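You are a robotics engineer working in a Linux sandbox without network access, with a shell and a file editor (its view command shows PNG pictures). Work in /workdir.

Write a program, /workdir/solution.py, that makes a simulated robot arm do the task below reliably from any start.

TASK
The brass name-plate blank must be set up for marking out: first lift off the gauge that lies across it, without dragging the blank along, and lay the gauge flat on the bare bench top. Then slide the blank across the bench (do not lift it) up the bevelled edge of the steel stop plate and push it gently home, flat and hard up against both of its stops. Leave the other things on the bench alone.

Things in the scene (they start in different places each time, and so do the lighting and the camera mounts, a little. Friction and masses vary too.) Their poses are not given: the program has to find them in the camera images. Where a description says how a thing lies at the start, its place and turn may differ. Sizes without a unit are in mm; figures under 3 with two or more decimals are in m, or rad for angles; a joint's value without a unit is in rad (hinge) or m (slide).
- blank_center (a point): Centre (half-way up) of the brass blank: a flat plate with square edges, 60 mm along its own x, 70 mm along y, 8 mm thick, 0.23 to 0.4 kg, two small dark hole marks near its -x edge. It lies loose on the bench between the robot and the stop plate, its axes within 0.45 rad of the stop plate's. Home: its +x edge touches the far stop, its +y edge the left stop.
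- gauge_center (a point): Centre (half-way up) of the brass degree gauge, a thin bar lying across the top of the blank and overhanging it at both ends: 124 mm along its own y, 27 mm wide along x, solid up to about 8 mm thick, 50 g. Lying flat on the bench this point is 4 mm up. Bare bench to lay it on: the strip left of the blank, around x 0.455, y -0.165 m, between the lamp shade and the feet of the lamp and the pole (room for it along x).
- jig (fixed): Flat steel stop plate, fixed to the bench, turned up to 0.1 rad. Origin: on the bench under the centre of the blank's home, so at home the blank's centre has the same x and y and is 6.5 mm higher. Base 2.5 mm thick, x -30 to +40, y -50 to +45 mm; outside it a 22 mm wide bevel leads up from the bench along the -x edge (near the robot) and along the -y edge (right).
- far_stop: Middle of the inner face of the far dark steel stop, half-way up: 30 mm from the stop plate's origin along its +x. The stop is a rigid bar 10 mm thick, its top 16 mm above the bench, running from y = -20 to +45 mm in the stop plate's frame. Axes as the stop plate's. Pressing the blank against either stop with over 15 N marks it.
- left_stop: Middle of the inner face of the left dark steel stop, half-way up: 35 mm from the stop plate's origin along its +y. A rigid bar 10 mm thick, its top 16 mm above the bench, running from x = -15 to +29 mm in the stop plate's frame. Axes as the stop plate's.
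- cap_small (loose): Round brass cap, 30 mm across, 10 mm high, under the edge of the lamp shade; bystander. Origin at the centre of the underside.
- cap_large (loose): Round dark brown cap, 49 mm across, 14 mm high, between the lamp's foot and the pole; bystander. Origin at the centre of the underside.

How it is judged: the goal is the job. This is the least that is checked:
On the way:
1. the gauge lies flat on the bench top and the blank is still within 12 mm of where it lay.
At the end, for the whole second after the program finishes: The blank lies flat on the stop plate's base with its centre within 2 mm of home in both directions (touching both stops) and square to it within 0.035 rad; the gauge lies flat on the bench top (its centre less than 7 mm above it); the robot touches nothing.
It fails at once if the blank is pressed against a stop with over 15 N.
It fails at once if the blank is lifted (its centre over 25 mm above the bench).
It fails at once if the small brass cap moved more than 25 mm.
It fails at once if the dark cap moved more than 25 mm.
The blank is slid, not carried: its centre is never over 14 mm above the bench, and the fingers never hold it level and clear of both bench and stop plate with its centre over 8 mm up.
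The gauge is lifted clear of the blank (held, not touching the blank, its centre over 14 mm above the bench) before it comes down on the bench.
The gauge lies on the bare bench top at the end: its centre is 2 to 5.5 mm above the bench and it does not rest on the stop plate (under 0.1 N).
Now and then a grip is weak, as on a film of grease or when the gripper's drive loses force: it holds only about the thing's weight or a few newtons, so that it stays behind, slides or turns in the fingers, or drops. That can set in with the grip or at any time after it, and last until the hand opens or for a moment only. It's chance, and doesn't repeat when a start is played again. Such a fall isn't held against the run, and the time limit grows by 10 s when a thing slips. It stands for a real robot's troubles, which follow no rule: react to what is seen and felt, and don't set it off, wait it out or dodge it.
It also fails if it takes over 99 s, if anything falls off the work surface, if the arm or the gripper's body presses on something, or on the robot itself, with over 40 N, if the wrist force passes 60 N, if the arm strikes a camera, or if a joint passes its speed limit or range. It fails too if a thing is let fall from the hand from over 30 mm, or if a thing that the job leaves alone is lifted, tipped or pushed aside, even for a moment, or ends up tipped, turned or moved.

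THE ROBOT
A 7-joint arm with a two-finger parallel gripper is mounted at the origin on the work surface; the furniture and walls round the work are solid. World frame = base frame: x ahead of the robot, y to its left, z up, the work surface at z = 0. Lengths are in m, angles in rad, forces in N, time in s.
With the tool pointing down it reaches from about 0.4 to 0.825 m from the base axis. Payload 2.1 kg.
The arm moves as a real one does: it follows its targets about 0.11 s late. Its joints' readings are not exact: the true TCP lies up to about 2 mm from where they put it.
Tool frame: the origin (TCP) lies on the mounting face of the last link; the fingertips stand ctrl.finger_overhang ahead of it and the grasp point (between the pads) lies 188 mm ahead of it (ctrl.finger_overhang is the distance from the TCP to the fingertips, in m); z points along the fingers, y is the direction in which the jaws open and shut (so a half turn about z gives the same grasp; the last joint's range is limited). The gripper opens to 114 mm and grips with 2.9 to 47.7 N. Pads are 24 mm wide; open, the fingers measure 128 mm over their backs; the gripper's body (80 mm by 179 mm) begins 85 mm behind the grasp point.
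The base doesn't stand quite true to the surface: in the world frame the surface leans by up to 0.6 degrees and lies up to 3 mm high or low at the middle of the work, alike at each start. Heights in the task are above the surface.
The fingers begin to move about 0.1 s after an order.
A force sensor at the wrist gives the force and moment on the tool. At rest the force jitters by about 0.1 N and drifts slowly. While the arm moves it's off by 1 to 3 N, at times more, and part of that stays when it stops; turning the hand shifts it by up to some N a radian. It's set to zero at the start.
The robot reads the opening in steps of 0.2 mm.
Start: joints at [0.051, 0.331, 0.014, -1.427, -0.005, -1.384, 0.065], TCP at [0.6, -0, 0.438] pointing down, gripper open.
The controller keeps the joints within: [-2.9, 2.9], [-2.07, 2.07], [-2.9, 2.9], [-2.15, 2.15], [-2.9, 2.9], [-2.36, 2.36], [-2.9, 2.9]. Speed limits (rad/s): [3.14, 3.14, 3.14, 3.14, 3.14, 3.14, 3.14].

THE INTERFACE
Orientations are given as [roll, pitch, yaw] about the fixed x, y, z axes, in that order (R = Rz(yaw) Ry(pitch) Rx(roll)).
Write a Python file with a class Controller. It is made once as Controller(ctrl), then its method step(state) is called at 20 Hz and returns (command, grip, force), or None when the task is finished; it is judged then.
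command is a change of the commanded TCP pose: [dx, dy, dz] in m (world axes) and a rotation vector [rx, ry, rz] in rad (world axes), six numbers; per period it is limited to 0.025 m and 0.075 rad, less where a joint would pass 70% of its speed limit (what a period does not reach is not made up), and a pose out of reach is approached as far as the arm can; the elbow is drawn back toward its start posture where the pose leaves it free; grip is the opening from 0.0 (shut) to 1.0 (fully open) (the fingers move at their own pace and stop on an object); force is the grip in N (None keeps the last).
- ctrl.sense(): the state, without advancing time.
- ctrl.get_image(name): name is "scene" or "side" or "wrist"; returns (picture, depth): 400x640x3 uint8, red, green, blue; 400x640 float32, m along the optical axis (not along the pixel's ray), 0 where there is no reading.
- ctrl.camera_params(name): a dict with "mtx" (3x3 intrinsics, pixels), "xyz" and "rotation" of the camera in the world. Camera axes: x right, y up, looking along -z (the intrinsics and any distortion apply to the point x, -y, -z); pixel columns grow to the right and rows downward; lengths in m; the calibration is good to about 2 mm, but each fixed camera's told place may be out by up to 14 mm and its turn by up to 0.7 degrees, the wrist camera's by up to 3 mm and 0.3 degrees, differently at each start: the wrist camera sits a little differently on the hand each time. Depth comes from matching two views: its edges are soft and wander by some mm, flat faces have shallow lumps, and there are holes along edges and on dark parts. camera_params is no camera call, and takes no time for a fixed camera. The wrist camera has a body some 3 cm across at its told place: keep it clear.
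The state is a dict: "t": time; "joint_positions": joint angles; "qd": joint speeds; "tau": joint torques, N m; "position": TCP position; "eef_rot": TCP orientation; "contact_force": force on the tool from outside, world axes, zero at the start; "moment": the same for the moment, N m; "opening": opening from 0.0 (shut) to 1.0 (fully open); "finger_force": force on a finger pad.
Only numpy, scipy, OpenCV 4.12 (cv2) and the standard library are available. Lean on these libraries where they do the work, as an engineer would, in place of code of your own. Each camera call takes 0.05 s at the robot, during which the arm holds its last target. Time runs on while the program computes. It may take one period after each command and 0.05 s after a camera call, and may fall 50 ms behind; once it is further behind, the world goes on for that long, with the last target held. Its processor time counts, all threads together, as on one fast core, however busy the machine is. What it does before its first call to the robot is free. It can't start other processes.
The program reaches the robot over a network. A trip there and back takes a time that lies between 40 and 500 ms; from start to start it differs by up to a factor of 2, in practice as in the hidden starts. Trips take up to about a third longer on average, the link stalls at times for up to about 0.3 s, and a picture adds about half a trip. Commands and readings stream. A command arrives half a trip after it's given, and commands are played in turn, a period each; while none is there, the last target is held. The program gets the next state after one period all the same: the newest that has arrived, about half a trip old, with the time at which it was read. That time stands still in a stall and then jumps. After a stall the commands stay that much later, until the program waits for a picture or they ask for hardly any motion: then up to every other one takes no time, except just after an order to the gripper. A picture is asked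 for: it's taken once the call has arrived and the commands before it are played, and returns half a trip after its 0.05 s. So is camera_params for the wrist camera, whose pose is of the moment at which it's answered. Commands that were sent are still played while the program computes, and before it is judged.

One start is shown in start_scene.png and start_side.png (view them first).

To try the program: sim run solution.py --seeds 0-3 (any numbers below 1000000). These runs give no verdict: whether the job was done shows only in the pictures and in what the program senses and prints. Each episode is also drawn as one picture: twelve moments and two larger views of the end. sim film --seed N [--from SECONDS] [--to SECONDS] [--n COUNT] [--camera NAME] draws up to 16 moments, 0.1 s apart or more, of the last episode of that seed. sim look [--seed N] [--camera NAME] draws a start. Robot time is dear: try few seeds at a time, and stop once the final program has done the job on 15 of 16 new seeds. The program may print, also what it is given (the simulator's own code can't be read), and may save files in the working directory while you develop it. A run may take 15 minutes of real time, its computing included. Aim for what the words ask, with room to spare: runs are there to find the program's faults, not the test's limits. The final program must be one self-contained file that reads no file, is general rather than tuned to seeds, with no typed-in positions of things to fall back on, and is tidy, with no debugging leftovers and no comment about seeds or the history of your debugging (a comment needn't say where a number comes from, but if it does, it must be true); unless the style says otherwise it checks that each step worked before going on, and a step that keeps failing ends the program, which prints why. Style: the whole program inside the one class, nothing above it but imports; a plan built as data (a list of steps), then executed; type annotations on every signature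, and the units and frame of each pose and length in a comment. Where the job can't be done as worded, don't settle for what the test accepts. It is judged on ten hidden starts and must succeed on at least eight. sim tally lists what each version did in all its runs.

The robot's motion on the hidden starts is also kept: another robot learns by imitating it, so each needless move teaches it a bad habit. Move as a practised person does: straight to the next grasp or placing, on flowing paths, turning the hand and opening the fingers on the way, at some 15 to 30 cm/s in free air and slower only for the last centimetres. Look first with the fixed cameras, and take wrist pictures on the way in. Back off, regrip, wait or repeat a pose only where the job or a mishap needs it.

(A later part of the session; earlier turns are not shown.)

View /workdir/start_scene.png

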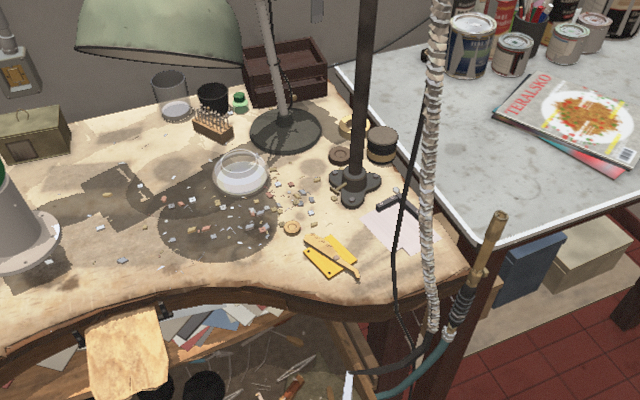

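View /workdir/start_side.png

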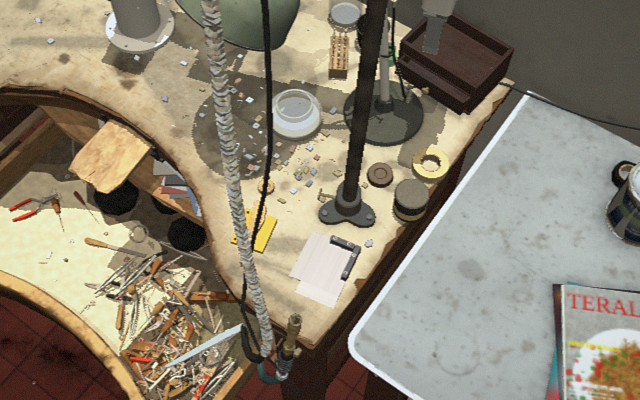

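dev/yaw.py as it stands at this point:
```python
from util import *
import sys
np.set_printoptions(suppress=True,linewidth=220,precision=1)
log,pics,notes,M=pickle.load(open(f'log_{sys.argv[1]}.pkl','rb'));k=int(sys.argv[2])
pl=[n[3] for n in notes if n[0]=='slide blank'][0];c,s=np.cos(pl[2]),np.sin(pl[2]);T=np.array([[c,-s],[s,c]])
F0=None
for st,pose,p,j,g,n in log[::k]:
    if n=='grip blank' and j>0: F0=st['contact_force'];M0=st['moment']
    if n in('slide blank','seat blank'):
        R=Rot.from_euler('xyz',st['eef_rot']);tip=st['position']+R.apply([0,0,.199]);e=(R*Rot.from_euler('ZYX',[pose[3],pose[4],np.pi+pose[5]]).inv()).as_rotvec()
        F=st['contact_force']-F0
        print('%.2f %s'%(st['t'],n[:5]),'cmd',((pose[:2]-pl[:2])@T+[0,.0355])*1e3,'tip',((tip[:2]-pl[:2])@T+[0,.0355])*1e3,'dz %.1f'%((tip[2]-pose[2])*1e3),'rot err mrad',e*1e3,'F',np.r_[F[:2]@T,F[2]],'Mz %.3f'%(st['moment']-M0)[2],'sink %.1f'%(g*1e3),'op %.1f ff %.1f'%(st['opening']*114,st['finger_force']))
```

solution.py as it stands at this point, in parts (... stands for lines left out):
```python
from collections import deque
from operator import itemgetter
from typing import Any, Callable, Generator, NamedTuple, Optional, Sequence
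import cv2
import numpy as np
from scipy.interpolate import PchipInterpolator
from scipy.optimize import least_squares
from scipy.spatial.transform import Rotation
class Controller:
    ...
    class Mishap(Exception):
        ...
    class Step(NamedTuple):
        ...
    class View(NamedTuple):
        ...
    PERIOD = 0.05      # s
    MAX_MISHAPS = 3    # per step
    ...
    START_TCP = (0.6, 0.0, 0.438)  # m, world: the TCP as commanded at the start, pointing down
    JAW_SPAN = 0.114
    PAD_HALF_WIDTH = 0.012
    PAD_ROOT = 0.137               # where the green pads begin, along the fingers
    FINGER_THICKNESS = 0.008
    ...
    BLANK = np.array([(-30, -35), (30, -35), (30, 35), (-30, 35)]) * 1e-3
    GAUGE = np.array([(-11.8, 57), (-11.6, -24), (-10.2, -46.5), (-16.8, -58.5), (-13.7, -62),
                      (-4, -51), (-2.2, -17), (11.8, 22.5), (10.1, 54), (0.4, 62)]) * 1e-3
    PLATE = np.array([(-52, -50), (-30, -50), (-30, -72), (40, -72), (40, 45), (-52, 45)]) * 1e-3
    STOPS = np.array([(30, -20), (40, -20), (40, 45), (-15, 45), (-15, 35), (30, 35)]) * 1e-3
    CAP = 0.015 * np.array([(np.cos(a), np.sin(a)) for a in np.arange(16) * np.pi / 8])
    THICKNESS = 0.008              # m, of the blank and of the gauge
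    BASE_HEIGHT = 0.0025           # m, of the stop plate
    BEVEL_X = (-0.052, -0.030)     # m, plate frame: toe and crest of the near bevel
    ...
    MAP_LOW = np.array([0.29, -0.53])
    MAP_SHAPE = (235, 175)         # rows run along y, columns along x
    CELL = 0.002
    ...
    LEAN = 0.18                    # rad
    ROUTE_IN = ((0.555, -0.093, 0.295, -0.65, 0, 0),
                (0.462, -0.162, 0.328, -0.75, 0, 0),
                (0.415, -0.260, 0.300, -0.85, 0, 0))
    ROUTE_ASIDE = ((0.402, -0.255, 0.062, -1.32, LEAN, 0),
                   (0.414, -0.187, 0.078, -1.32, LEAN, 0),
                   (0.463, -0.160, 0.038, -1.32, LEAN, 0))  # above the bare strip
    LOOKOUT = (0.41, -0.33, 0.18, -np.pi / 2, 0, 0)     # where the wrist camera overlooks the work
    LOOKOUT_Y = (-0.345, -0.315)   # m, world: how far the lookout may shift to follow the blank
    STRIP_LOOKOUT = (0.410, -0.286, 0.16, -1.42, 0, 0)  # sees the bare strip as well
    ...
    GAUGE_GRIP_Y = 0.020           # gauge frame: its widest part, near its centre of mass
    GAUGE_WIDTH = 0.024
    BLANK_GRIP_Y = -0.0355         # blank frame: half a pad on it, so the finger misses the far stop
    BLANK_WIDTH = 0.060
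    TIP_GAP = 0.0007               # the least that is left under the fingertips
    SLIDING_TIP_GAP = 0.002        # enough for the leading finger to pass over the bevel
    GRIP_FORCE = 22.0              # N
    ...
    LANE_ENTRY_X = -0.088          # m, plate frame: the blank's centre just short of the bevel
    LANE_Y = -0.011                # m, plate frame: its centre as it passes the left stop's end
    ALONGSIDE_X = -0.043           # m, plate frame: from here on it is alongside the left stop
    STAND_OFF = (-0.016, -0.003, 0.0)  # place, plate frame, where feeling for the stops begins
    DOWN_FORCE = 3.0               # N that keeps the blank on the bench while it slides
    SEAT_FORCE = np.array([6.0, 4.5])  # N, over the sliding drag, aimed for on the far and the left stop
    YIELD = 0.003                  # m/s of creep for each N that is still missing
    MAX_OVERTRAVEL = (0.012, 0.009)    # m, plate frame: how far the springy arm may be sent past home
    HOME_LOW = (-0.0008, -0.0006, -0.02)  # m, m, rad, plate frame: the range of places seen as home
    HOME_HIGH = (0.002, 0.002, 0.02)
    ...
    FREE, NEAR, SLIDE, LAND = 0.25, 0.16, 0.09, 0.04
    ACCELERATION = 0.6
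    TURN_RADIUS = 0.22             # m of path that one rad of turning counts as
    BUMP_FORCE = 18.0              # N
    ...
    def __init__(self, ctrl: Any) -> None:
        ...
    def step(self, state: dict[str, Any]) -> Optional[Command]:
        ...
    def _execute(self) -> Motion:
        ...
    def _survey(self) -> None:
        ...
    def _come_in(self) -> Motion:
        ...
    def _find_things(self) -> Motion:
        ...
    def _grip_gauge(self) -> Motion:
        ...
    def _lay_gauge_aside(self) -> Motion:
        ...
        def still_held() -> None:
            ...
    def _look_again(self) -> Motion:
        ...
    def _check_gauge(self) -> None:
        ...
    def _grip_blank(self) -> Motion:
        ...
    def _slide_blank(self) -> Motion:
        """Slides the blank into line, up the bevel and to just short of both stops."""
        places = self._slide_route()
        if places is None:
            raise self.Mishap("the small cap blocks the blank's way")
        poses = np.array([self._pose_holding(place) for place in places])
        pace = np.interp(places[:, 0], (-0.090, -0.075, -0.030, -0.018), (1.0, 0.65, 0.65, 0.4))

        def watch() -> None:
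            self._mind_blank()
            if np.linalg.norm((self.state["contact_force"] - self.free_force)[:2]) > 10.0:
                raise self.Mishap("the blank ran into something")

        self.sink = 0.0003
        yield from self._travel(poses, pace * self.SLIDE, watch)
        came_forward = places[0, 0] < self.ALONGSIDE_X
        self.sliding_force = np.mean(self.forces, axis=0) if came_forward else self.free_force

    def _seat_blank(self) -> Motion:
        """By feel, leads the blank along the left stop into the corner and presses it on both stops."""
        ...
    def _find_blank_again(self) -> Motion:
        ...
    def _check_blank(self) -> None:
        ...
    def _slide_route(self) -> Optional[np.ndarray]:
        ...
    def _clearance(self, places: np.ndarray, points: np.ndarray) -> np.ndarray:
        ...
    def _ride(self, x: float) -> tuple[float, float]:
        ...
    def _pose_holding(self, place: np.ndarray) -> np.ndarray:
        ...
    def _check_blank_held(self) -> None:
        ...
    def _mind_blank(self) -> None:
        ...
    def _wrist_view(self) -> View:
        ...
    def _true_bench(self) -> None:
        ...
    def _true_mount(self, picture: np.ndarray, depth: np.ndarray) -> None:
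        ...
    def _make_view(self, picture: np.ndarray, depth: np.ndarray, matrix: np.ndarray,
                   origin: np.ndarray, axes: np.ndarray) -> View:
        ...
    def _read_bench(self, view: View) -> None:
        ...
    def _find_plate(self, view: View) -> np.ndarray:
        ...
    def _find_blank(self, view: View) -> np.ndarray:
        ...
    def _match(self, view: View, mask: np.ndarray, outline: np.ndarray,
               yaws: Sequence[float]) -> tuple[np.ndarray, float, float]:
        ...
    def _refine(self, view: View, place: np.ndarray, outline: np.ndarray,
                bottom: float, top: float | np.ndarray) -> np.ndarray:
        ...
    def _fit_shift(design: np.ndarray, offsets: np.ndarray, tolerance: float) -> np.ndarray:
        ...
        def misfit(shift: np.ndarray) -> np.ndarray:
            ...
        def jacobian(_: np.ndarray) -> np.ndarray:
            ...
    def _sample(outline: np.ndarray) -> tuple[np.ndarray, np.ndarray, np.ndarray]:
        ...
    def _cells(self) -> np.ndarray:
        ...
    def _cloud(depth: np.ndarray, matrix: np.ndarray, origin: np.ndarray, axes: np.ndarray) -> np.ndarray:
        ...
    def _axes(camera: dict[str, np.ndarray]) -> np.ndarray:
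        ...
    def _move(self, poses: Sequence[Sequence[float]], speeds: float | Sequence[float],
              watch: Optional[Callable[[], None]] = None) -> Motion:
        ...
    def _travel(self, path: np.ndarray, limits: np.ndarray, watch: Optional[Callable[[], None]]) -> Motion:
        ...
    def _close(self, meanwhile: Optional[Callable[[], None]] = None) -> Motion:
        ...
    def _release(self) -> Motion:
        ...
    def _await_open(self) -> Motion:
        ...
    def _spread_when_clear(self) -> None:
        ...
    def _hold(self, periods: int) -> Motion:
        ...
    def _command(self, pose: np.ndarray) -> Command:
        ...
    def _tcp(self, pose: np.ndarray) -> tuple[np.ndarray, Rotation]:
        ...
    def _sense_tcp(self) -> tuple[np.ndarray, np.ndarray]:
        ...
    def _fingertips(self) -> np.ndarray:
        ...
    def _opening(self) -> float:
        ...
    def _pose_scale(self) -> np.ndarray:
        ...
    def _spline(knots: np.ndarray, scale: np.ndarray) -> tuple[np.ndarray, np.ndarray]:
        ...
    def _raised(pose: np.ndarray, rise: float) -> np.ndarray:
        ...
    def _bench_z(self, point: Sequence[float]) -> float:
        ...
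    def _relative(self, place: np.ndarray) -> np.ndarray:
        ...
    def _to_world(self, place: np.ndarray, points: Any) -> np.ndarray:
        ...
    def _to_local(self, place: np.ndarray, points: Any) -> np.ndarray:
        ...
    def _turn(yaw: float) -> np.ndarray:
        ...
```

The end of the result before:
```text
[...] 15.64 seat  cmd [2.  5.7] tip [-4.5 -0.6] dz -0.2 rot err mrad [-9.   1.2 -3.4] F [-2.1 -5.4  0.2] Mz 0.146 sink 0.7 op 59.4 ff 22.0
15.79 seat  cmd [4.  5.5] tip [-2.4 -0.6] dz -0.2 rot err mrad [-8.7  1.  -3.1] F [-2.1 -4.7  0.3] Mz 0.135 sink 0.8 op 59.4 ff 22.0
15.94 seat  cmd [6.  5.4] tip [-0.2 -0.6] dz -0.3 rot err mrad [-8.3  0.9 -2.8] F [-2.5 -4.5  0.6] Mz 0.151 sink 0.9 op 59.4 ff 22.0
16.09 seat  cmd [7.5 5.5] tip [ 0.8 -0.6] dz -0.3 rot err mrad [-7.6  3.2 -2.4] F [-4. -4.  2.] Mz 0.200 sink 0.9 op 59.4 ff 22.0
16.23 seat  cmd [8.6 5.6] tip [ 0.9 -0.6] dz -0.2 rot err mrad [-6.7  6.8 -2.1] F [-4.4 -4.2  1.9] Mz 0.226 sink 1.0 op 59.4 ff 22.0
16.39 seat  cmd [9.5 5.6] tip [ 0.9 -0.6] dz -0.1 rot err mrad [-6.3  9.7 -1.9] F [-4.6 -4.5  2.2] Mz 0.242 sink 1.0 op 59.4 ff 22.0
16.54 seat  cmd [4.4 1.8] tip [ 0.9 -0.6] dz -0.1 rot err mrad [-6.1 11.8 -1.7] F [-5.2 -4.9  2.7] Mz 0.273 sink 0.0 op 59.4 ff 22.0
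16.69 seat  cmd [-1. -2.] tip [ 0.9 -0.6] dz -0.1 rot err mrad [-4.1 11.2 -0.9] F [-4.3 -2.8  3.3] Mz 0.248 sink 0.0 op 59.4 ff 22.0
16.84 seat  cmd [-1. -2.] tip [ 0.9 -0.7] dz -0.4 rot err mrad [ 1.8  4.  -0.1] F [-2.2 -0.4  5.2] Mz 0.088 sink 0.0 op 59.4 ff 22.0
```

```bash
cd /workdir/dev && python yaw.py 0.4196_-0.3232 2 | grep slide | cut -c1-200; echo;  python yaw.py 0.4585_-0.3356 3 | grep slide | cut -c1-200
```

```text
12.09 slide cmd [-121.6   55.2] tip [-121.6   56.7] dz -0.2 rot err mrad [-0.4 -1.   6.5] F [-0.2  0.4  0.5] Mz -0.030 sink 0.4 op 59.4 ff 22.0
12.19 slide cmd [-119.9   50.6] tip [-121.7   56.7] dz -0.2 rot err mrad [-0.3 -0.8 36. ] F [0.2 0.3 1.6] Mz -0.011 sink 0.4 op 59.4 ff 22.0
12.29 slide cmd [-117.8   45.4] tip [-121.7   56.8] dz -0.3 rot err mrad [ 1.3  1.9 67.9] F [-0.4  0.2  6.2] Mz -0.007 sink 0.3 op 59.4 ff 22.0
12.39 slide cmd [-115.4   40.1] tip [-121.4   56.3] dz -0.4 rot err mrad [ 7.4  7.7 78.6] F [-2.3  3.8 10.1] Mz 0.100 sink 0.2 op 59.4 ff 22.0
12.48 slide cmd [-112.6   34.7] tip [-118.8   51.6] dz -0.4 rot err mrad [ 6.7  6.  80.2] F [-2.2  3.1  7.7] Mz 0.048 sink 0.0 op 59.4 ff 22.0
12.59 slide cmd [-109.3   29.2] tip [-116.2   46.2] dz -0.4 rot err mrad [ 7.   6.2 75.1] F [-1.2  2.6  7.4] Mz 0.052 sink -0.1 op 59.4 ff 22.0
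12.69 slide cmd [-105.5   23.4] tip [-113.6   40.8] dz -0.4 rot err mrad [ 7.1  6.4 70.7] F [-1.1  2.4  7.2] Mz 0.043 sink -0.2 op 59.4 ff 22.0
12.79 slide cmd [-100.9   17.3] tip [-110.4   35.3] dz -0.4 rot err mrad [ 7.1  6.6 64. ] F [-2.1  2.   5.4] Mz 0.066 sink -0.3 op 59.4 ff 22.0
12.89 slide cmd [-95.6  11. ] tip [-106.7   29.5] dz -0.4 rot err mrad [ 7.1  6.8 53.9] F [-1.9  1.9  6.4] Mz 0.051 sink -0.4 op 59.4 ff 22.0
12.99 slide cmd [-89.6   4.6] tip [-102.4   23.4] dz -0.4 rot err mrad [ 7.   6.9 39.2] F [-1.6  1.7  6.3] Mz 0.049 sink -0.5 op 59.4 ff 22.0
13.09 slide cmd [-84.   -1.4] tip [-97.8  16.6] dz -0.4 rot err mrad [ 6.7  7.2 21.6] F [-2.   2.3  4.8] Mz 0.037 sink -0.5 op 59.4 ff 22.0
13.19 slide cmd [-79.2  -6.6] tip [-92.7   9.8] dz -0.5 rot err mrad [ 6.  12.9 11.7] F [-2.8  0.6  5.5] Mz 0.022 sink -0.5 op 59.4 ff 22.0
13.28 slide cmd [-74.5 -10.1] tip [-87.6   4.1] dz -0.8 rot err mrad [ 5.2 21.5  9.4] F [-1.3  1.4  5.4] Mz 0.038 sink -0.5 op 59.4 ff 22.0
13.39 slide cmd [-69.3 -11. ] tip [-81.9  -1.9] dz -1.2 rot err mrad [ 4.2 26.1  7.7] F [-2.   1.1  3.4] Mz 0.036 sink -0.5 op 59.4 ff 22.0
13.49 slide cmd [-63.9 -11. ] tip [-77.8  -6.6] dz -1.4 rot err mrad [ 3.1 28.6  4.2] F [-2.1  1.8  3.2] Mz 0.024 sink -0.5 op 59.4 ff 22.0
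13.59 slide cmd [-58.9 -11. ] tip [-73.5 -11. ] dz -1.3 rot err mrad [ 0.5 22.5 -1.8] F [-1.7  0.7  1.1] Mz -0.019 sink -0.5 op 59.4 ff 22.0
13.69 slide cmd [-53.3 -11. ] tip [-68.2 -12.5] dz -1.4 rot err mrad [-2.2  5.7  2.8] F [-1.5  0.1  0.7] Mz 0.022 sink -0.4 op 59.4 ff 22.0
13.79 slide cmd [-47.8 -11. ] tip [-61.5 -11.8] dz -1.4 rot err mrad [  1.6 -11.4  -1.8] F [-2.   0.4  1.2] Mz 0.037 sink -0.4 op 59.4 ff 22.0
13.88 slide cmd [-42.2 -11. ] tip [-55.6 -11.9] dz -1.1 rot err mrad [  2.8 -17.7  -4.5] F [-1.1  0.6  0.7] Mz 0.001 sink -0.3 op 59.4 ff 22.0
13.99 slide cmd [-36.6 -10.8] tip [-49.1 -11.7] dz -0.8 rot err mrad [  2.2 -17.2  -2.8] F [-1.3  0.8  0.5] Mz 0.006 sink -0.3 op 59.4 ff 22.0
14.09 slide cmd [-31.2  -9.6] tip [-43.1 -11.3] dz -0.6 rot err mrad [  1.9 -16.8  -1.6] F [-1.8  0.8  0.6] Mz -0.001 sink -0.2 op 59.4 ff 22.0
14.19 slide cmd [-26.   -7.7] tip [-37.4 -10.9] dz -0.4 rot err mrad [  1.1 -10.6  -0.8] F [-1.4  0.6  0.3] Mz 0.022 sink -0.2 op 59.4 ff 22.0
14.28 slide cmd [-21.8  -5.8] tip [-32.2  -9.9] dz -0.4 rot err mrad [ 0.3 -4.1 -0.3] F [-1.2  0.3 -0. ] Mz 0.010 sink -0.1 op 59.4 ff 22.0
14.39 slide cmd [-18.2  -4.1] tip [-26.2  -7.8] dz -0.3 rot err mrad [ 0.1 -1.3  0.1] F [-0.5  0.  -0.2] Mz -0.009 sink -0.0 op 59.4 ff 22.0
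14.49 slide cmd [-16.  -3.] tip [-21.9  -5.8] dz -0.3 rot err mrad [ 0.  -0.7  0.3] F [-1.2  0.   0.1] Mz -0.009 sink 0.0 op 59.4 ff 22.0

12.60 slide cmd [-73.4  40.4] tip [-72.8  40.8] dz -0.1 rot err mrad [-0.9 -0.8 10.9] F [ 0.5 -0.2  1.2] Mz 0.001 sink 0.4 op 59.0 ff 22.0
12.75 slide cmd [-75.1  36.9] tip [-72.8  40.8] dz -0.3 rot err mrad [-0.8 -0.6 61.6] F [ 0.5 -0.1  2.8] Mz 0.013 sink 0.4 op 59.0 ff 22.0
12.90 slide cmd [-76.9  33.2] tip [-73.5  40.8] dz -0.4 rot err mrad [ 0.3  0.6 95.5] F [0.5 0.2 7.2] Mz 0.051 sink 0.3 op 59.2 ff 22.0
13.05 slide cmd [-78.8  29.5] tip [-75.2  39.4] dz -0.5 rot err mrad [ 4.6  2.5 98. ] F [1.1 1.5 7.7] Mz 0.001 sink 0.1 op 59.2 ff 22.0
13.20 slide cmd [-80.7  25.7] tip [-77.4  36.6] dz -0.5 rot err mrad [ 6.7  3.9 89.7] F [1.  2.7 7.7] Mz -0.027 sink -0.0 op 59.2 ff 22.0
13.35 slide cmd [-82.5  21.9] tip [-79.4  33.4] dz -0.5 rot err mrad [ 7.5  4.3 89.8] F [0.3 2.5 7.8] Mz 0.012 sink -0.2 op 59.2 ff 22.0
13.50 slide cmd [-84.4  17.8] tip [-81.3  29.9] dz -0.6 rot err mrad [ 8.   4.5 89.4] F [-0.3  2.7  7.6] Mz 0.011 sink -0.4 op 59.2 ff 22.0
13.65 slide cmd [-86.2  13.2] tip [-83.2  26.2] dz -0.6 rot err mrad [ 8.3  4.7 89.5] F [0.3 2.1 6.8] Mz 0.024 sink -0.5 op 59.2 ff 22.0
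13.80 slide cmd [-87.8   6.9] tip [-84.7  22.6] dz -0.6 rot err mrad [ 8.7  5.  93.2] F [0.3 2.4 6.4] Mz 0.034 sink -0.5 op 59.2 ff 22.0
13.95 slide cmd [-84.7  -3.2] tip [-85.9  18.2] dz -0.6 rot err mrad [ 8.8  5.3 51.8] F [-0.3  2.8  6.3] Mz 0.050 sink -0.5 op 59.2 ff 22.0
14.10 slide cmd [-76.7  -9.3] tip [-86.6  10.4] dz -0.9 rot err mrad [ 8.4 15.8 16.3] F [-0.7  2.2  5.5] Mz 0.077 sink -0.5 op 59.2 ff 22.0
14.25 slide cmd [-68.9 -11. ] tip [-83.   -1.4] dz -1.3 rot err mrad [ 3.9 28.4  5.5] F [-1.2  1.3  4.4] Mz 0.063 sink -0.5 op 59.2 ff 22.0
14.40 slide cmd [-61. -11.] tip [-76.6  -8.8] dz -1.5 rot err mrad [ 1.4 30.4  0.3] F [-1.1  0.8  3.1] Mz 0.045 sink -0.5 op 59.2 ff 22.0
14.55 slide cmd [-53. -11.] tip [-69.8 -12.7] dz -1.5 rot err mrad [-2.5  8.3  1.7] F [-1.1  1.6  2.3] Mz 0.054 sink -0.5 op 59.2 ff 22.0
14.70 slide cmd [-44.8 -11. ] tip [-59.8 -11.9] dz -1.5 rot err mrad [  2.1 -16.5  -3.6] F [-0.7  0.6  1.2] Mz 0.083 sink -0.4 op 59.0 ff 22.0
14.85 slide cmd [-36.5 -10.8] tip [-50.7 -11.5] dz -1.2 rot err mrad [  3.  -20.   -3.6] F [-0.8  1.2  0.5] Mz 0.064 sink -0.3 op 59.0 ff 22.0
15.00 slide cmd [-28.4  -8.7] tip [-41.9 -11. ] dz -0.8 rot err mrad [  2.2 -17.   -1.6] F [0.  0.8 0.1] Mz 0.061 sink -0.2 op 59.0 ff 22.0
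15.15 slide cmd [-21.7  -5.8] tip [-33.4 -10. ] dz -0.6 rot err mrad [ 0.9 -5.4 -0.5] F [-0.7  0.6  1. ] Mz 0.069 sink -0.1 op 59.0 ff 22.0
15.30 slide cmd [-16.7  -3.4] tip [-25.4  -7.2] dz -0.5 rot err mrad [ 0.4 -0.8  0.3] F [0.1 0.4 0.4] Mz 0.044 sink 0.0 op 59.0 ff 22.0
```

```bash
cd /workdir && python - <<'E'
s=open('solution.py').read()
a="        self.sink = 0.0003\n"
assert s.count(a)==1
s=s.replace(a,"")
open('solution.py','w').write(s)
E
awk 'length>110{print FNR": "length}' solution.py; sim run solution.py --seeds 108-111
```

```text
seed 108: ran (19.73 s, 0.63 s of it while the program computed)
  peaks (forces smoothed over 0.04 s; joint_speed as a share of its limit): {'wrist_N': 8.7, 'joint_speed': 0.35}
  printed:
    The blank is seen +0.3 mm, +0.6 mm, -0.002 rad from home.
    Done: the gauge lies aside and the blank is home.
seed 109: ran (19.41 s, 0.68 s of it while the program computed)
  peaks (forces smoothed over 0.04 s; joint_speed as a share of its limit): {'wrist_N': 7.69, 'joint_speed': 0.25}
  printed:
    The blank is seen +0.3 mm, +0.3 mm, +0.008 rad from home.
    Done: the gauge lies aside and the blank is home.
seed 110: ran (19.17 s, 0.57 s of it while the program computed)
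  peaks (forces smoothed over 0.04 s; joint_speed as a share of its limit): {'wrist_N': 9.06, 'joint_speed': 0.26}
  printed:
    The blank is seen +0.2 mm, +0.6 mm, -0.005 rad from home.
    Done: the gauge lies aside and the blank is home.
seed 111: ran (20.16 s, 0.64 s of it while the program computed)
  peaks (forces smoothed over 0.04 s; joint_speed as a share of its limit): {'wrist_N': 8.12, 'joint_speed': 0.31}
  printed:
    The blank is seen +0.3 mm, +0.7 mm, -0.002 rad from home.
    Done: the gauge lies aside and the blank is home.
seed 108 drawn, picture: /workdir/pics/film_47_108.png
seed 109 drawn, picture: /workdir/pics/film_47_109.png
seed 110 drawn, picture: /workdir/pics/film_47_110.png
seed 111 drawn, picture: /workdir/pics/film_47_111.png
4 run
```

View /workdir/pics/film_47_109.png

```bash
cd /workdir && sim run solution.py --seeds 112-115
```

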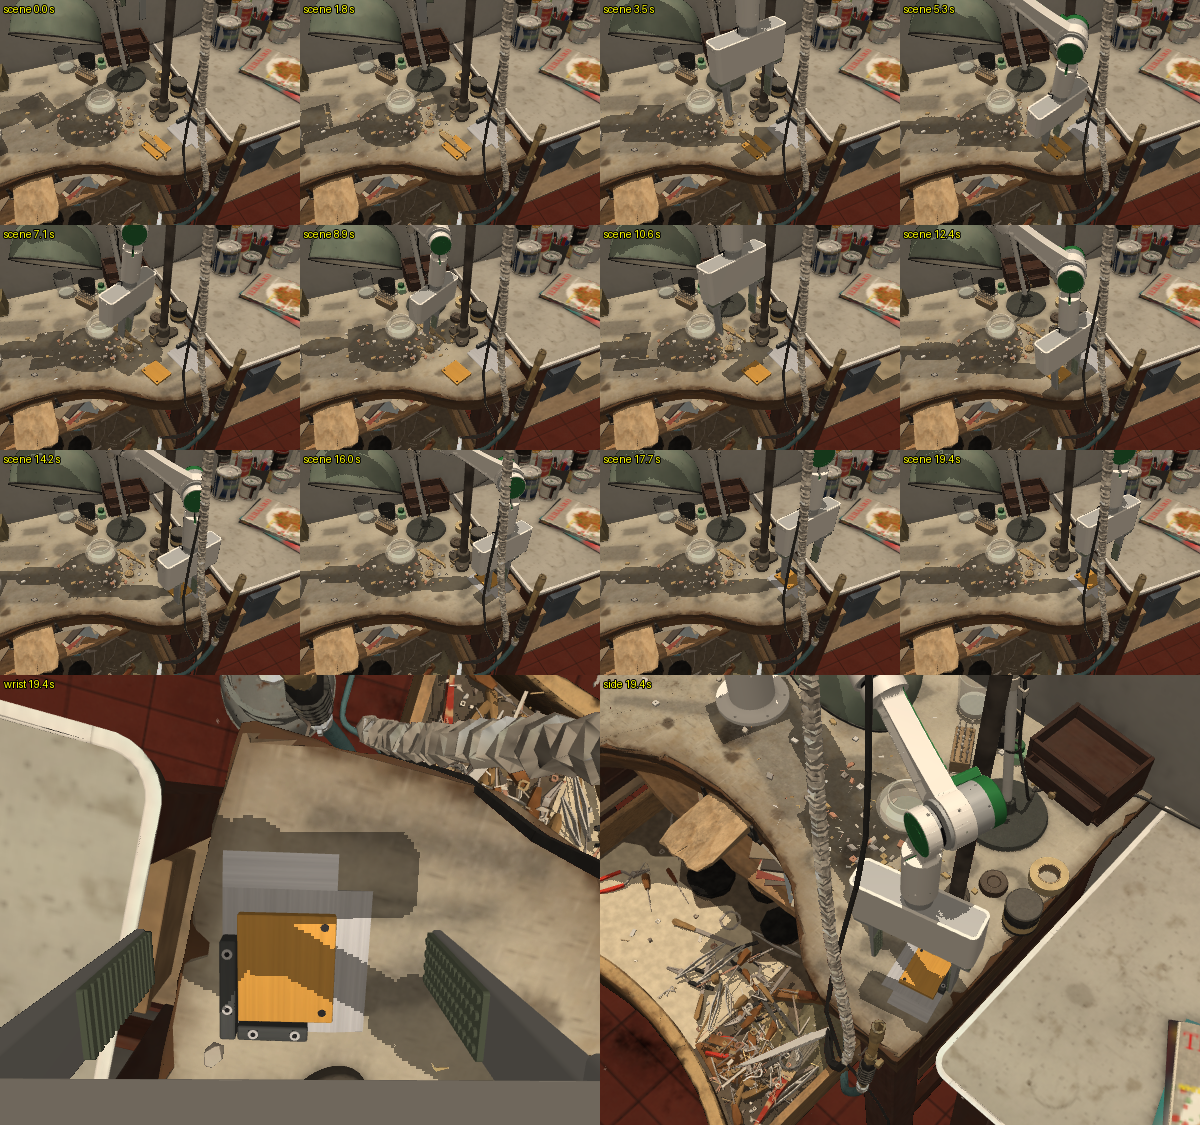

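```text
seed 112: ran (19.1 s, 0.53 s of it while the program computed)
  peaks (forces smoothed over 0.04 s; joint_speed as a share of its limit): {'wrist_N': 8.09, 'joint_speed': 0.42}
  printed:
    The blank is seen +0.3 mm, +0.7 mm, -0.000 rad from home.
    Done: the gauge lies aside and the blank is home.
seed 113: ran (19.96 s, 0.51 s of it while the program computed)
  peaks (forces smoothed over 0.04 s; joint_speed as a share of its limit): {'wrist_N': 9.74, 'joint_speed': 0.25}
  printed:
    The blank is seen +0.4 mm, +0.9 mm, -0.001 rad from home.
    Done: the gauge lies aside and the blank is home.
seed 114: ran (20.42 s, 0.51 s of it while the program computed)
  peaks (forces smoothed over 0.04 s; joint_speed as a share of its limit): {'wrist_N': 8.05, 'joint_speed': 0.25}
  printed:
    The blank is seen +0.3 mm, +0.8 mm, -0.000 rad from home.
    Done: the gauge lies aside and the blank is home.
seed 115: ran (20.12 s, 0.57 s of it while the program computed)
  peaks (forces smoothed over 0.04 s; joint_speed as a share of its limit): {'wrist_N': 7.35, 'joint_speed': 0.25}
  printed:
    The blank is seen +0.2 mm, +0.8 mm, -0.001 rad from home.
    Done: the gauge lies aside and the blank is home.
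seed 112 drawn, picture: /workdir/pics/film_51_112.png
seed 113 drawn, picture: /workdir/pics/film_51_113.png
seed 114 drawn, picture: /workdir/pics/film_51_114.png
seed 115 drawn, picture: /workdir/pics/film_51_115.png
4 run
```

```bash
cd /workdir && sim run solution.py --seeds 116-119
```

```text
seed 116: ran (19.87 s, 0.62 s of it while the program computed)
  peaks (forces smoothed over 0.04 s; joint_speed as a share of its limit): {'wrist_N': 8.21, 'joint_speed': 0.26}
  printed:
    The blank is seen +0.4 mm, +1.1 mm, -0.005 rad from home.
    Done: the gauge lies aside and the blank is home.
seed 117: ran (19.37 s, 0.6 s of it while the program computed)
  peaks (forces smoothed over 0.04 s; joint_speed as a share of its limit): {'wrist_N': 7.65, 'joint_speed': 0.25}
  printed:
    The blank is seen +0.1 mm, +0.1 mm, +0.018 rad from home.
    Done: the gauge lies aside and the blank is home.
seed 118: ran (20.01 s, 0.61 s of it while the program computed)
  peaks (forces smoothed over 0.04 s; joint_speed as a share of its limit): {'wrist_N': 9.0, 'joint_speed': 0.37}
  printed:
    The blank is seen +0.4 mm, +0.8 mm, -0.003 rad from home.
    Done: the gauge lies aside and the blank is home.
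seed 119: ran (19.42 s, 0.6 s of it while the program computed)
  peaks (forces smoothed over 0.04 s; joint_speed as a share of its limit): {'wrist_N': 9.56, 'joint_speed': 0.26}
  printed:
    The blank is seen +0.5 mm, +1.0 mm, -0.005 rad from home.
    Done: the gauge lies aside and the blank is home.
seed 116 drawn, picture: /workdir/pics/film_55_116.png
seed 117 drawn, picture: /workdir/pics/film_55_117.png
seed 118 drawn, picture: /workdir/pics/film_55_118.png
seed 119 drawn, picture: /workdir/pics/film_55_119.png
4 run
```

View /workdir/pics/film_55_117.png

```bash
cd /workdir && sim run solution.py --seeds 120-123
```

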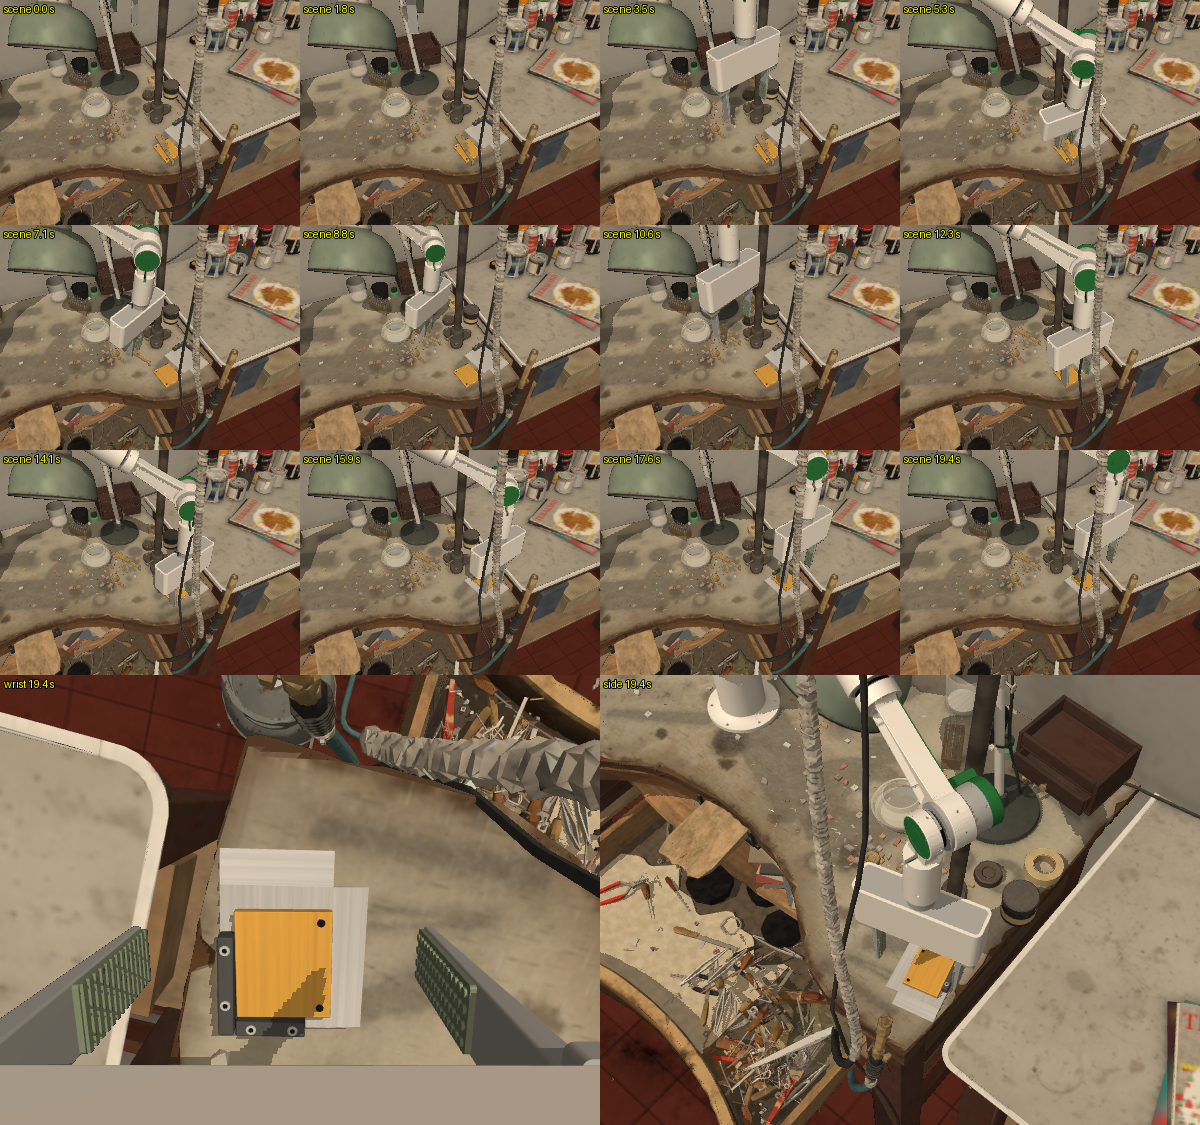

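```text
seed 120: ran (19.97 s, 0.62 s of it while the program computed)
  peaks (forces smoothed over 0.04 s; joint_speed as a share of its limit): {'wrist_N': 9.02, 'joint_speed': 0.26}
  printed:
    The blank is seen +0.4 mm, +0.8 mm, -0.002 rad from home.
    Done: the gauge lies aside and the blank is home.
seed 121: ran (19.65 s, 0.61 s of it while the program computed)
  peaks (forces smoothed over 0.04 s; joint_speed as a share of its limit): {'wrist_N': 9.57, 'joint_speed': 0.26}
  printed:
    The blank is seen +0.2 mm, -0.0 mm, +0.012 rad from home.
    Done: the gauge lies aside and the blank is home.
seed 122: ran (20.05 s, 0.64 s of it while the program computed)
  peaks (forces smoothed over 0.04 s; joint_speed as a share of its limit): {'wrist_N': 9.05, 'joint_speed': 0.26}
  printed:
    The blank is seen +0.4 mm, +0.8 mm, -0.000 rad from home.
    Done: the gauge lies aside and the blank is home.
seed 123: ran (20.18 s, 0.59 s of it while the program computed)
  peaks (forces smoothed over 0.04 s; joint_speed as a share of its limit): {'wrist_N': 8.28, 'joint_speed': 0.26}
  printed:
    The blank is seen +0.0 mm, +0.2 mm, +0.006 rad from home.
    Done: the gauge lies aside and the blank is home.
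seed 120 drawn, picture: /workdir/pics/film_59_120.png
seed 121 drawn, picture: /workdir/pics/film_59_121.png
seed 122 drawn, picture: /workdir/pics/film_59_122.png
seed 123 drawn, picture: /workdir/pics/film_59_123.png
4 run
```

```bash
cd /workdir && sim tally | tail -8; python - <<'E'
import cv2,glob,numpy as np
I=[];J=[]
for s in range(108,124):
    im=cv2.imread(sorted(glob.glob(f'pics/film_*_{s}.png'))[-1])
    a=im[850:1080,160:420].copy(); b=cv2.resize(im[500:615,960:1090],(260,230),interpolation=cv2.INTER_CUBIC)
    cv2.putText(a,str(s),(4,18),0,.6,(0,255,255),2); I.append(np.hstack([a,b]))
cv2.imwrite('dev/a.png',np.vstack([np.hstack(I[i:i+4]) for i in range(0,16,4)]))
E
python - <<'E'
import ast
t=ast.parse(open('/workdir/solution.py').read())
print([type(n).__name__ for n in t.body])
print([f.name for f in ast.walk(t) if isinstance(f,ast.FunctionDef) and (f.returns is None or any(a.annotation is None and a.arg!='self' for a in f.args.args))])
E
grep -niE 'seed|debug|todo|open\(' solution.py
```

View /workdir/dev/a.png

```text
version 13, dev/run.py: 1 runs, on seeds 9; peak wrist force 11 N, highest fall 0 mm, largest shift of a thing to be left alone 0 mm
version 14, dev/run.py: 1 runs, on seeds 2; peak wrist force 40 N, highest fall 0 mm, largest shift of a thing to be left alone 0 mm
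version 15, dev/run.py: 3 runs, on seeds 2,7,9; peak wrist force 11 N, highest fall 0 mm, largest shift of a thing to be left alone 0 mm
version 16, dev/run.py: 3 runs, on seeds 2,7,9; peak wrist force 13 N, highest fall 0 mm, largest shift of a thing to be left alone 0 mm
version 17, solution.py: 8 runs, on seeds 100-107; peak wrist force 14 N, highest fall 1 mm, largest shift of a thing to be left alone 0 mm
version 18, dev/run.py: 1 runs, on seeds 107; peak wrist force 14 N, highest fall 0 mm, largest shift of a thing to be left alone 0 mm
version 19, dev/run.py: 3 runs, on seeds 2,9,107; peak wrist force 10 N, highest fall 0 mm, largest shift of a thing to be left alone 0 mm
version 20, solution.py as it stands: 16 runs, on seeds 108-123; peak wrist force 10 N, highest fall 0 mm, largest shift of a thing to be left alone 0 mm
['ImportFrom', 'ImportFrom', 'ImportFrom', 'Import', 'Import', 'ImportFrom', 'ImportFrom', 'ImportFrom', 'ClassDef']
[]
322:        yield from self._await_open()
672:            yield from self._await_open()
674:    def _await_open(self) -> Motion:
```

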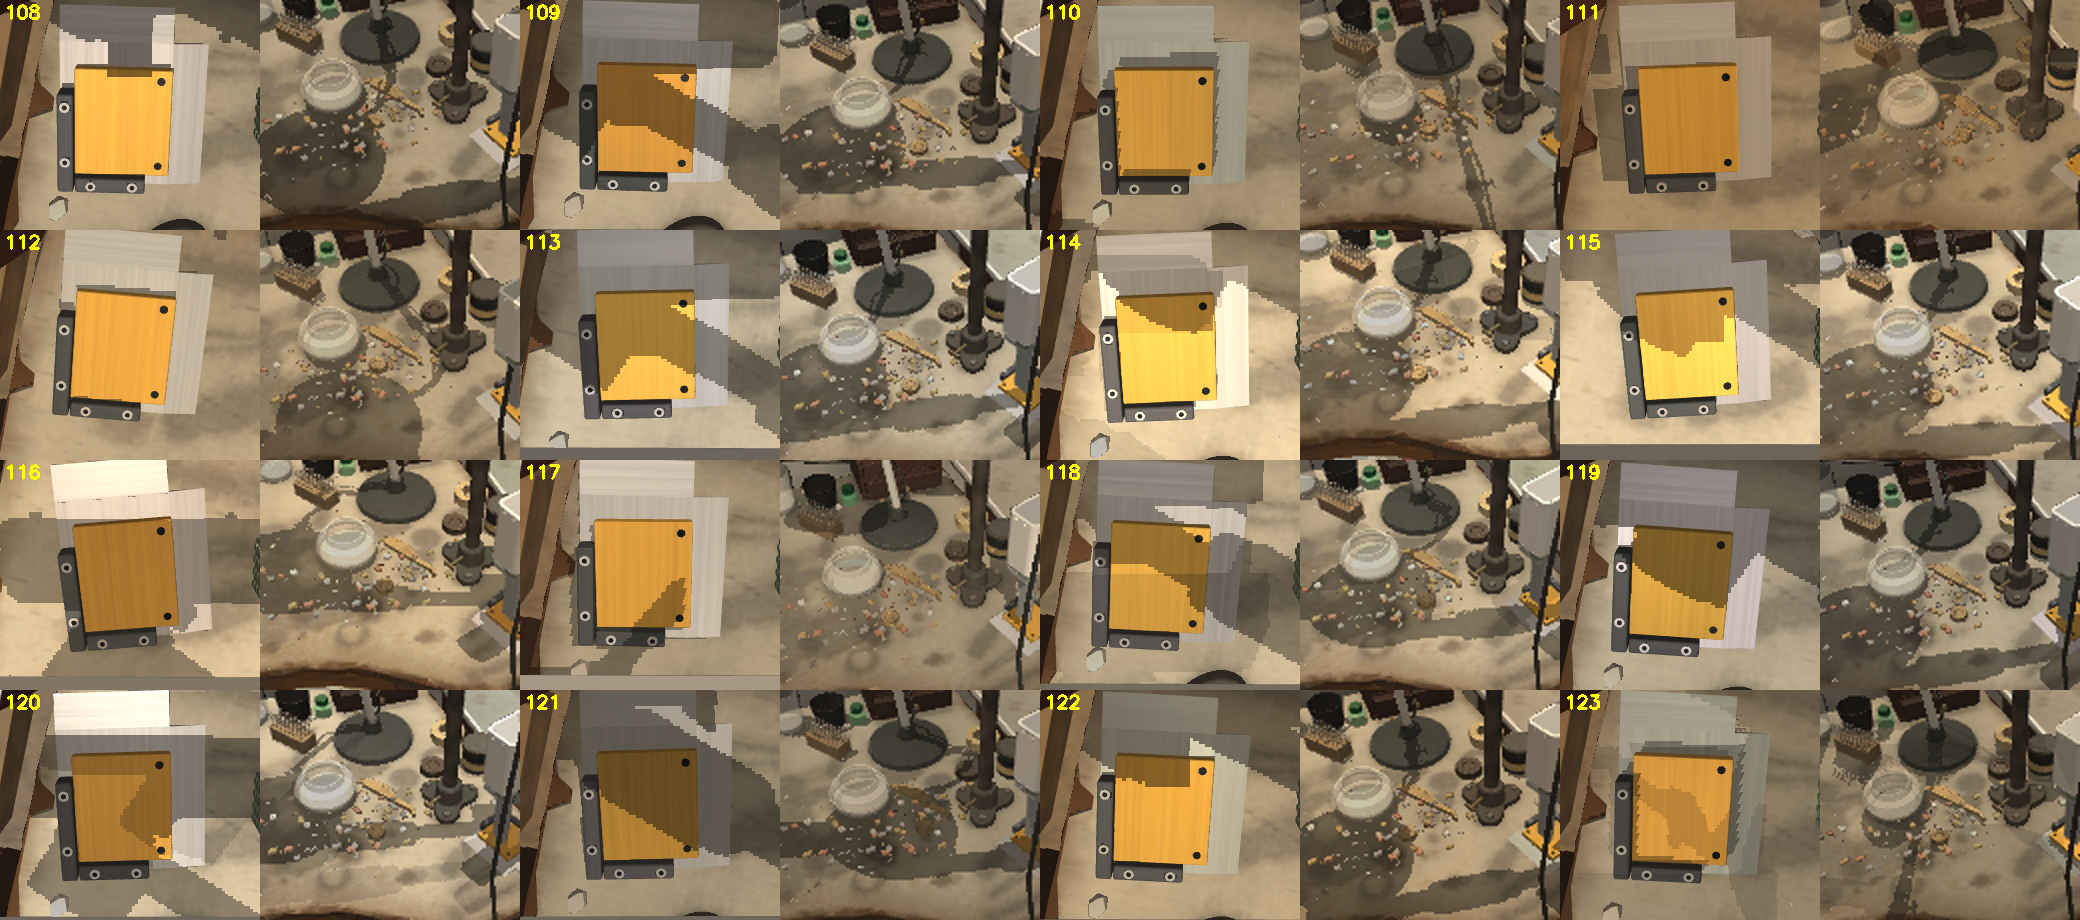

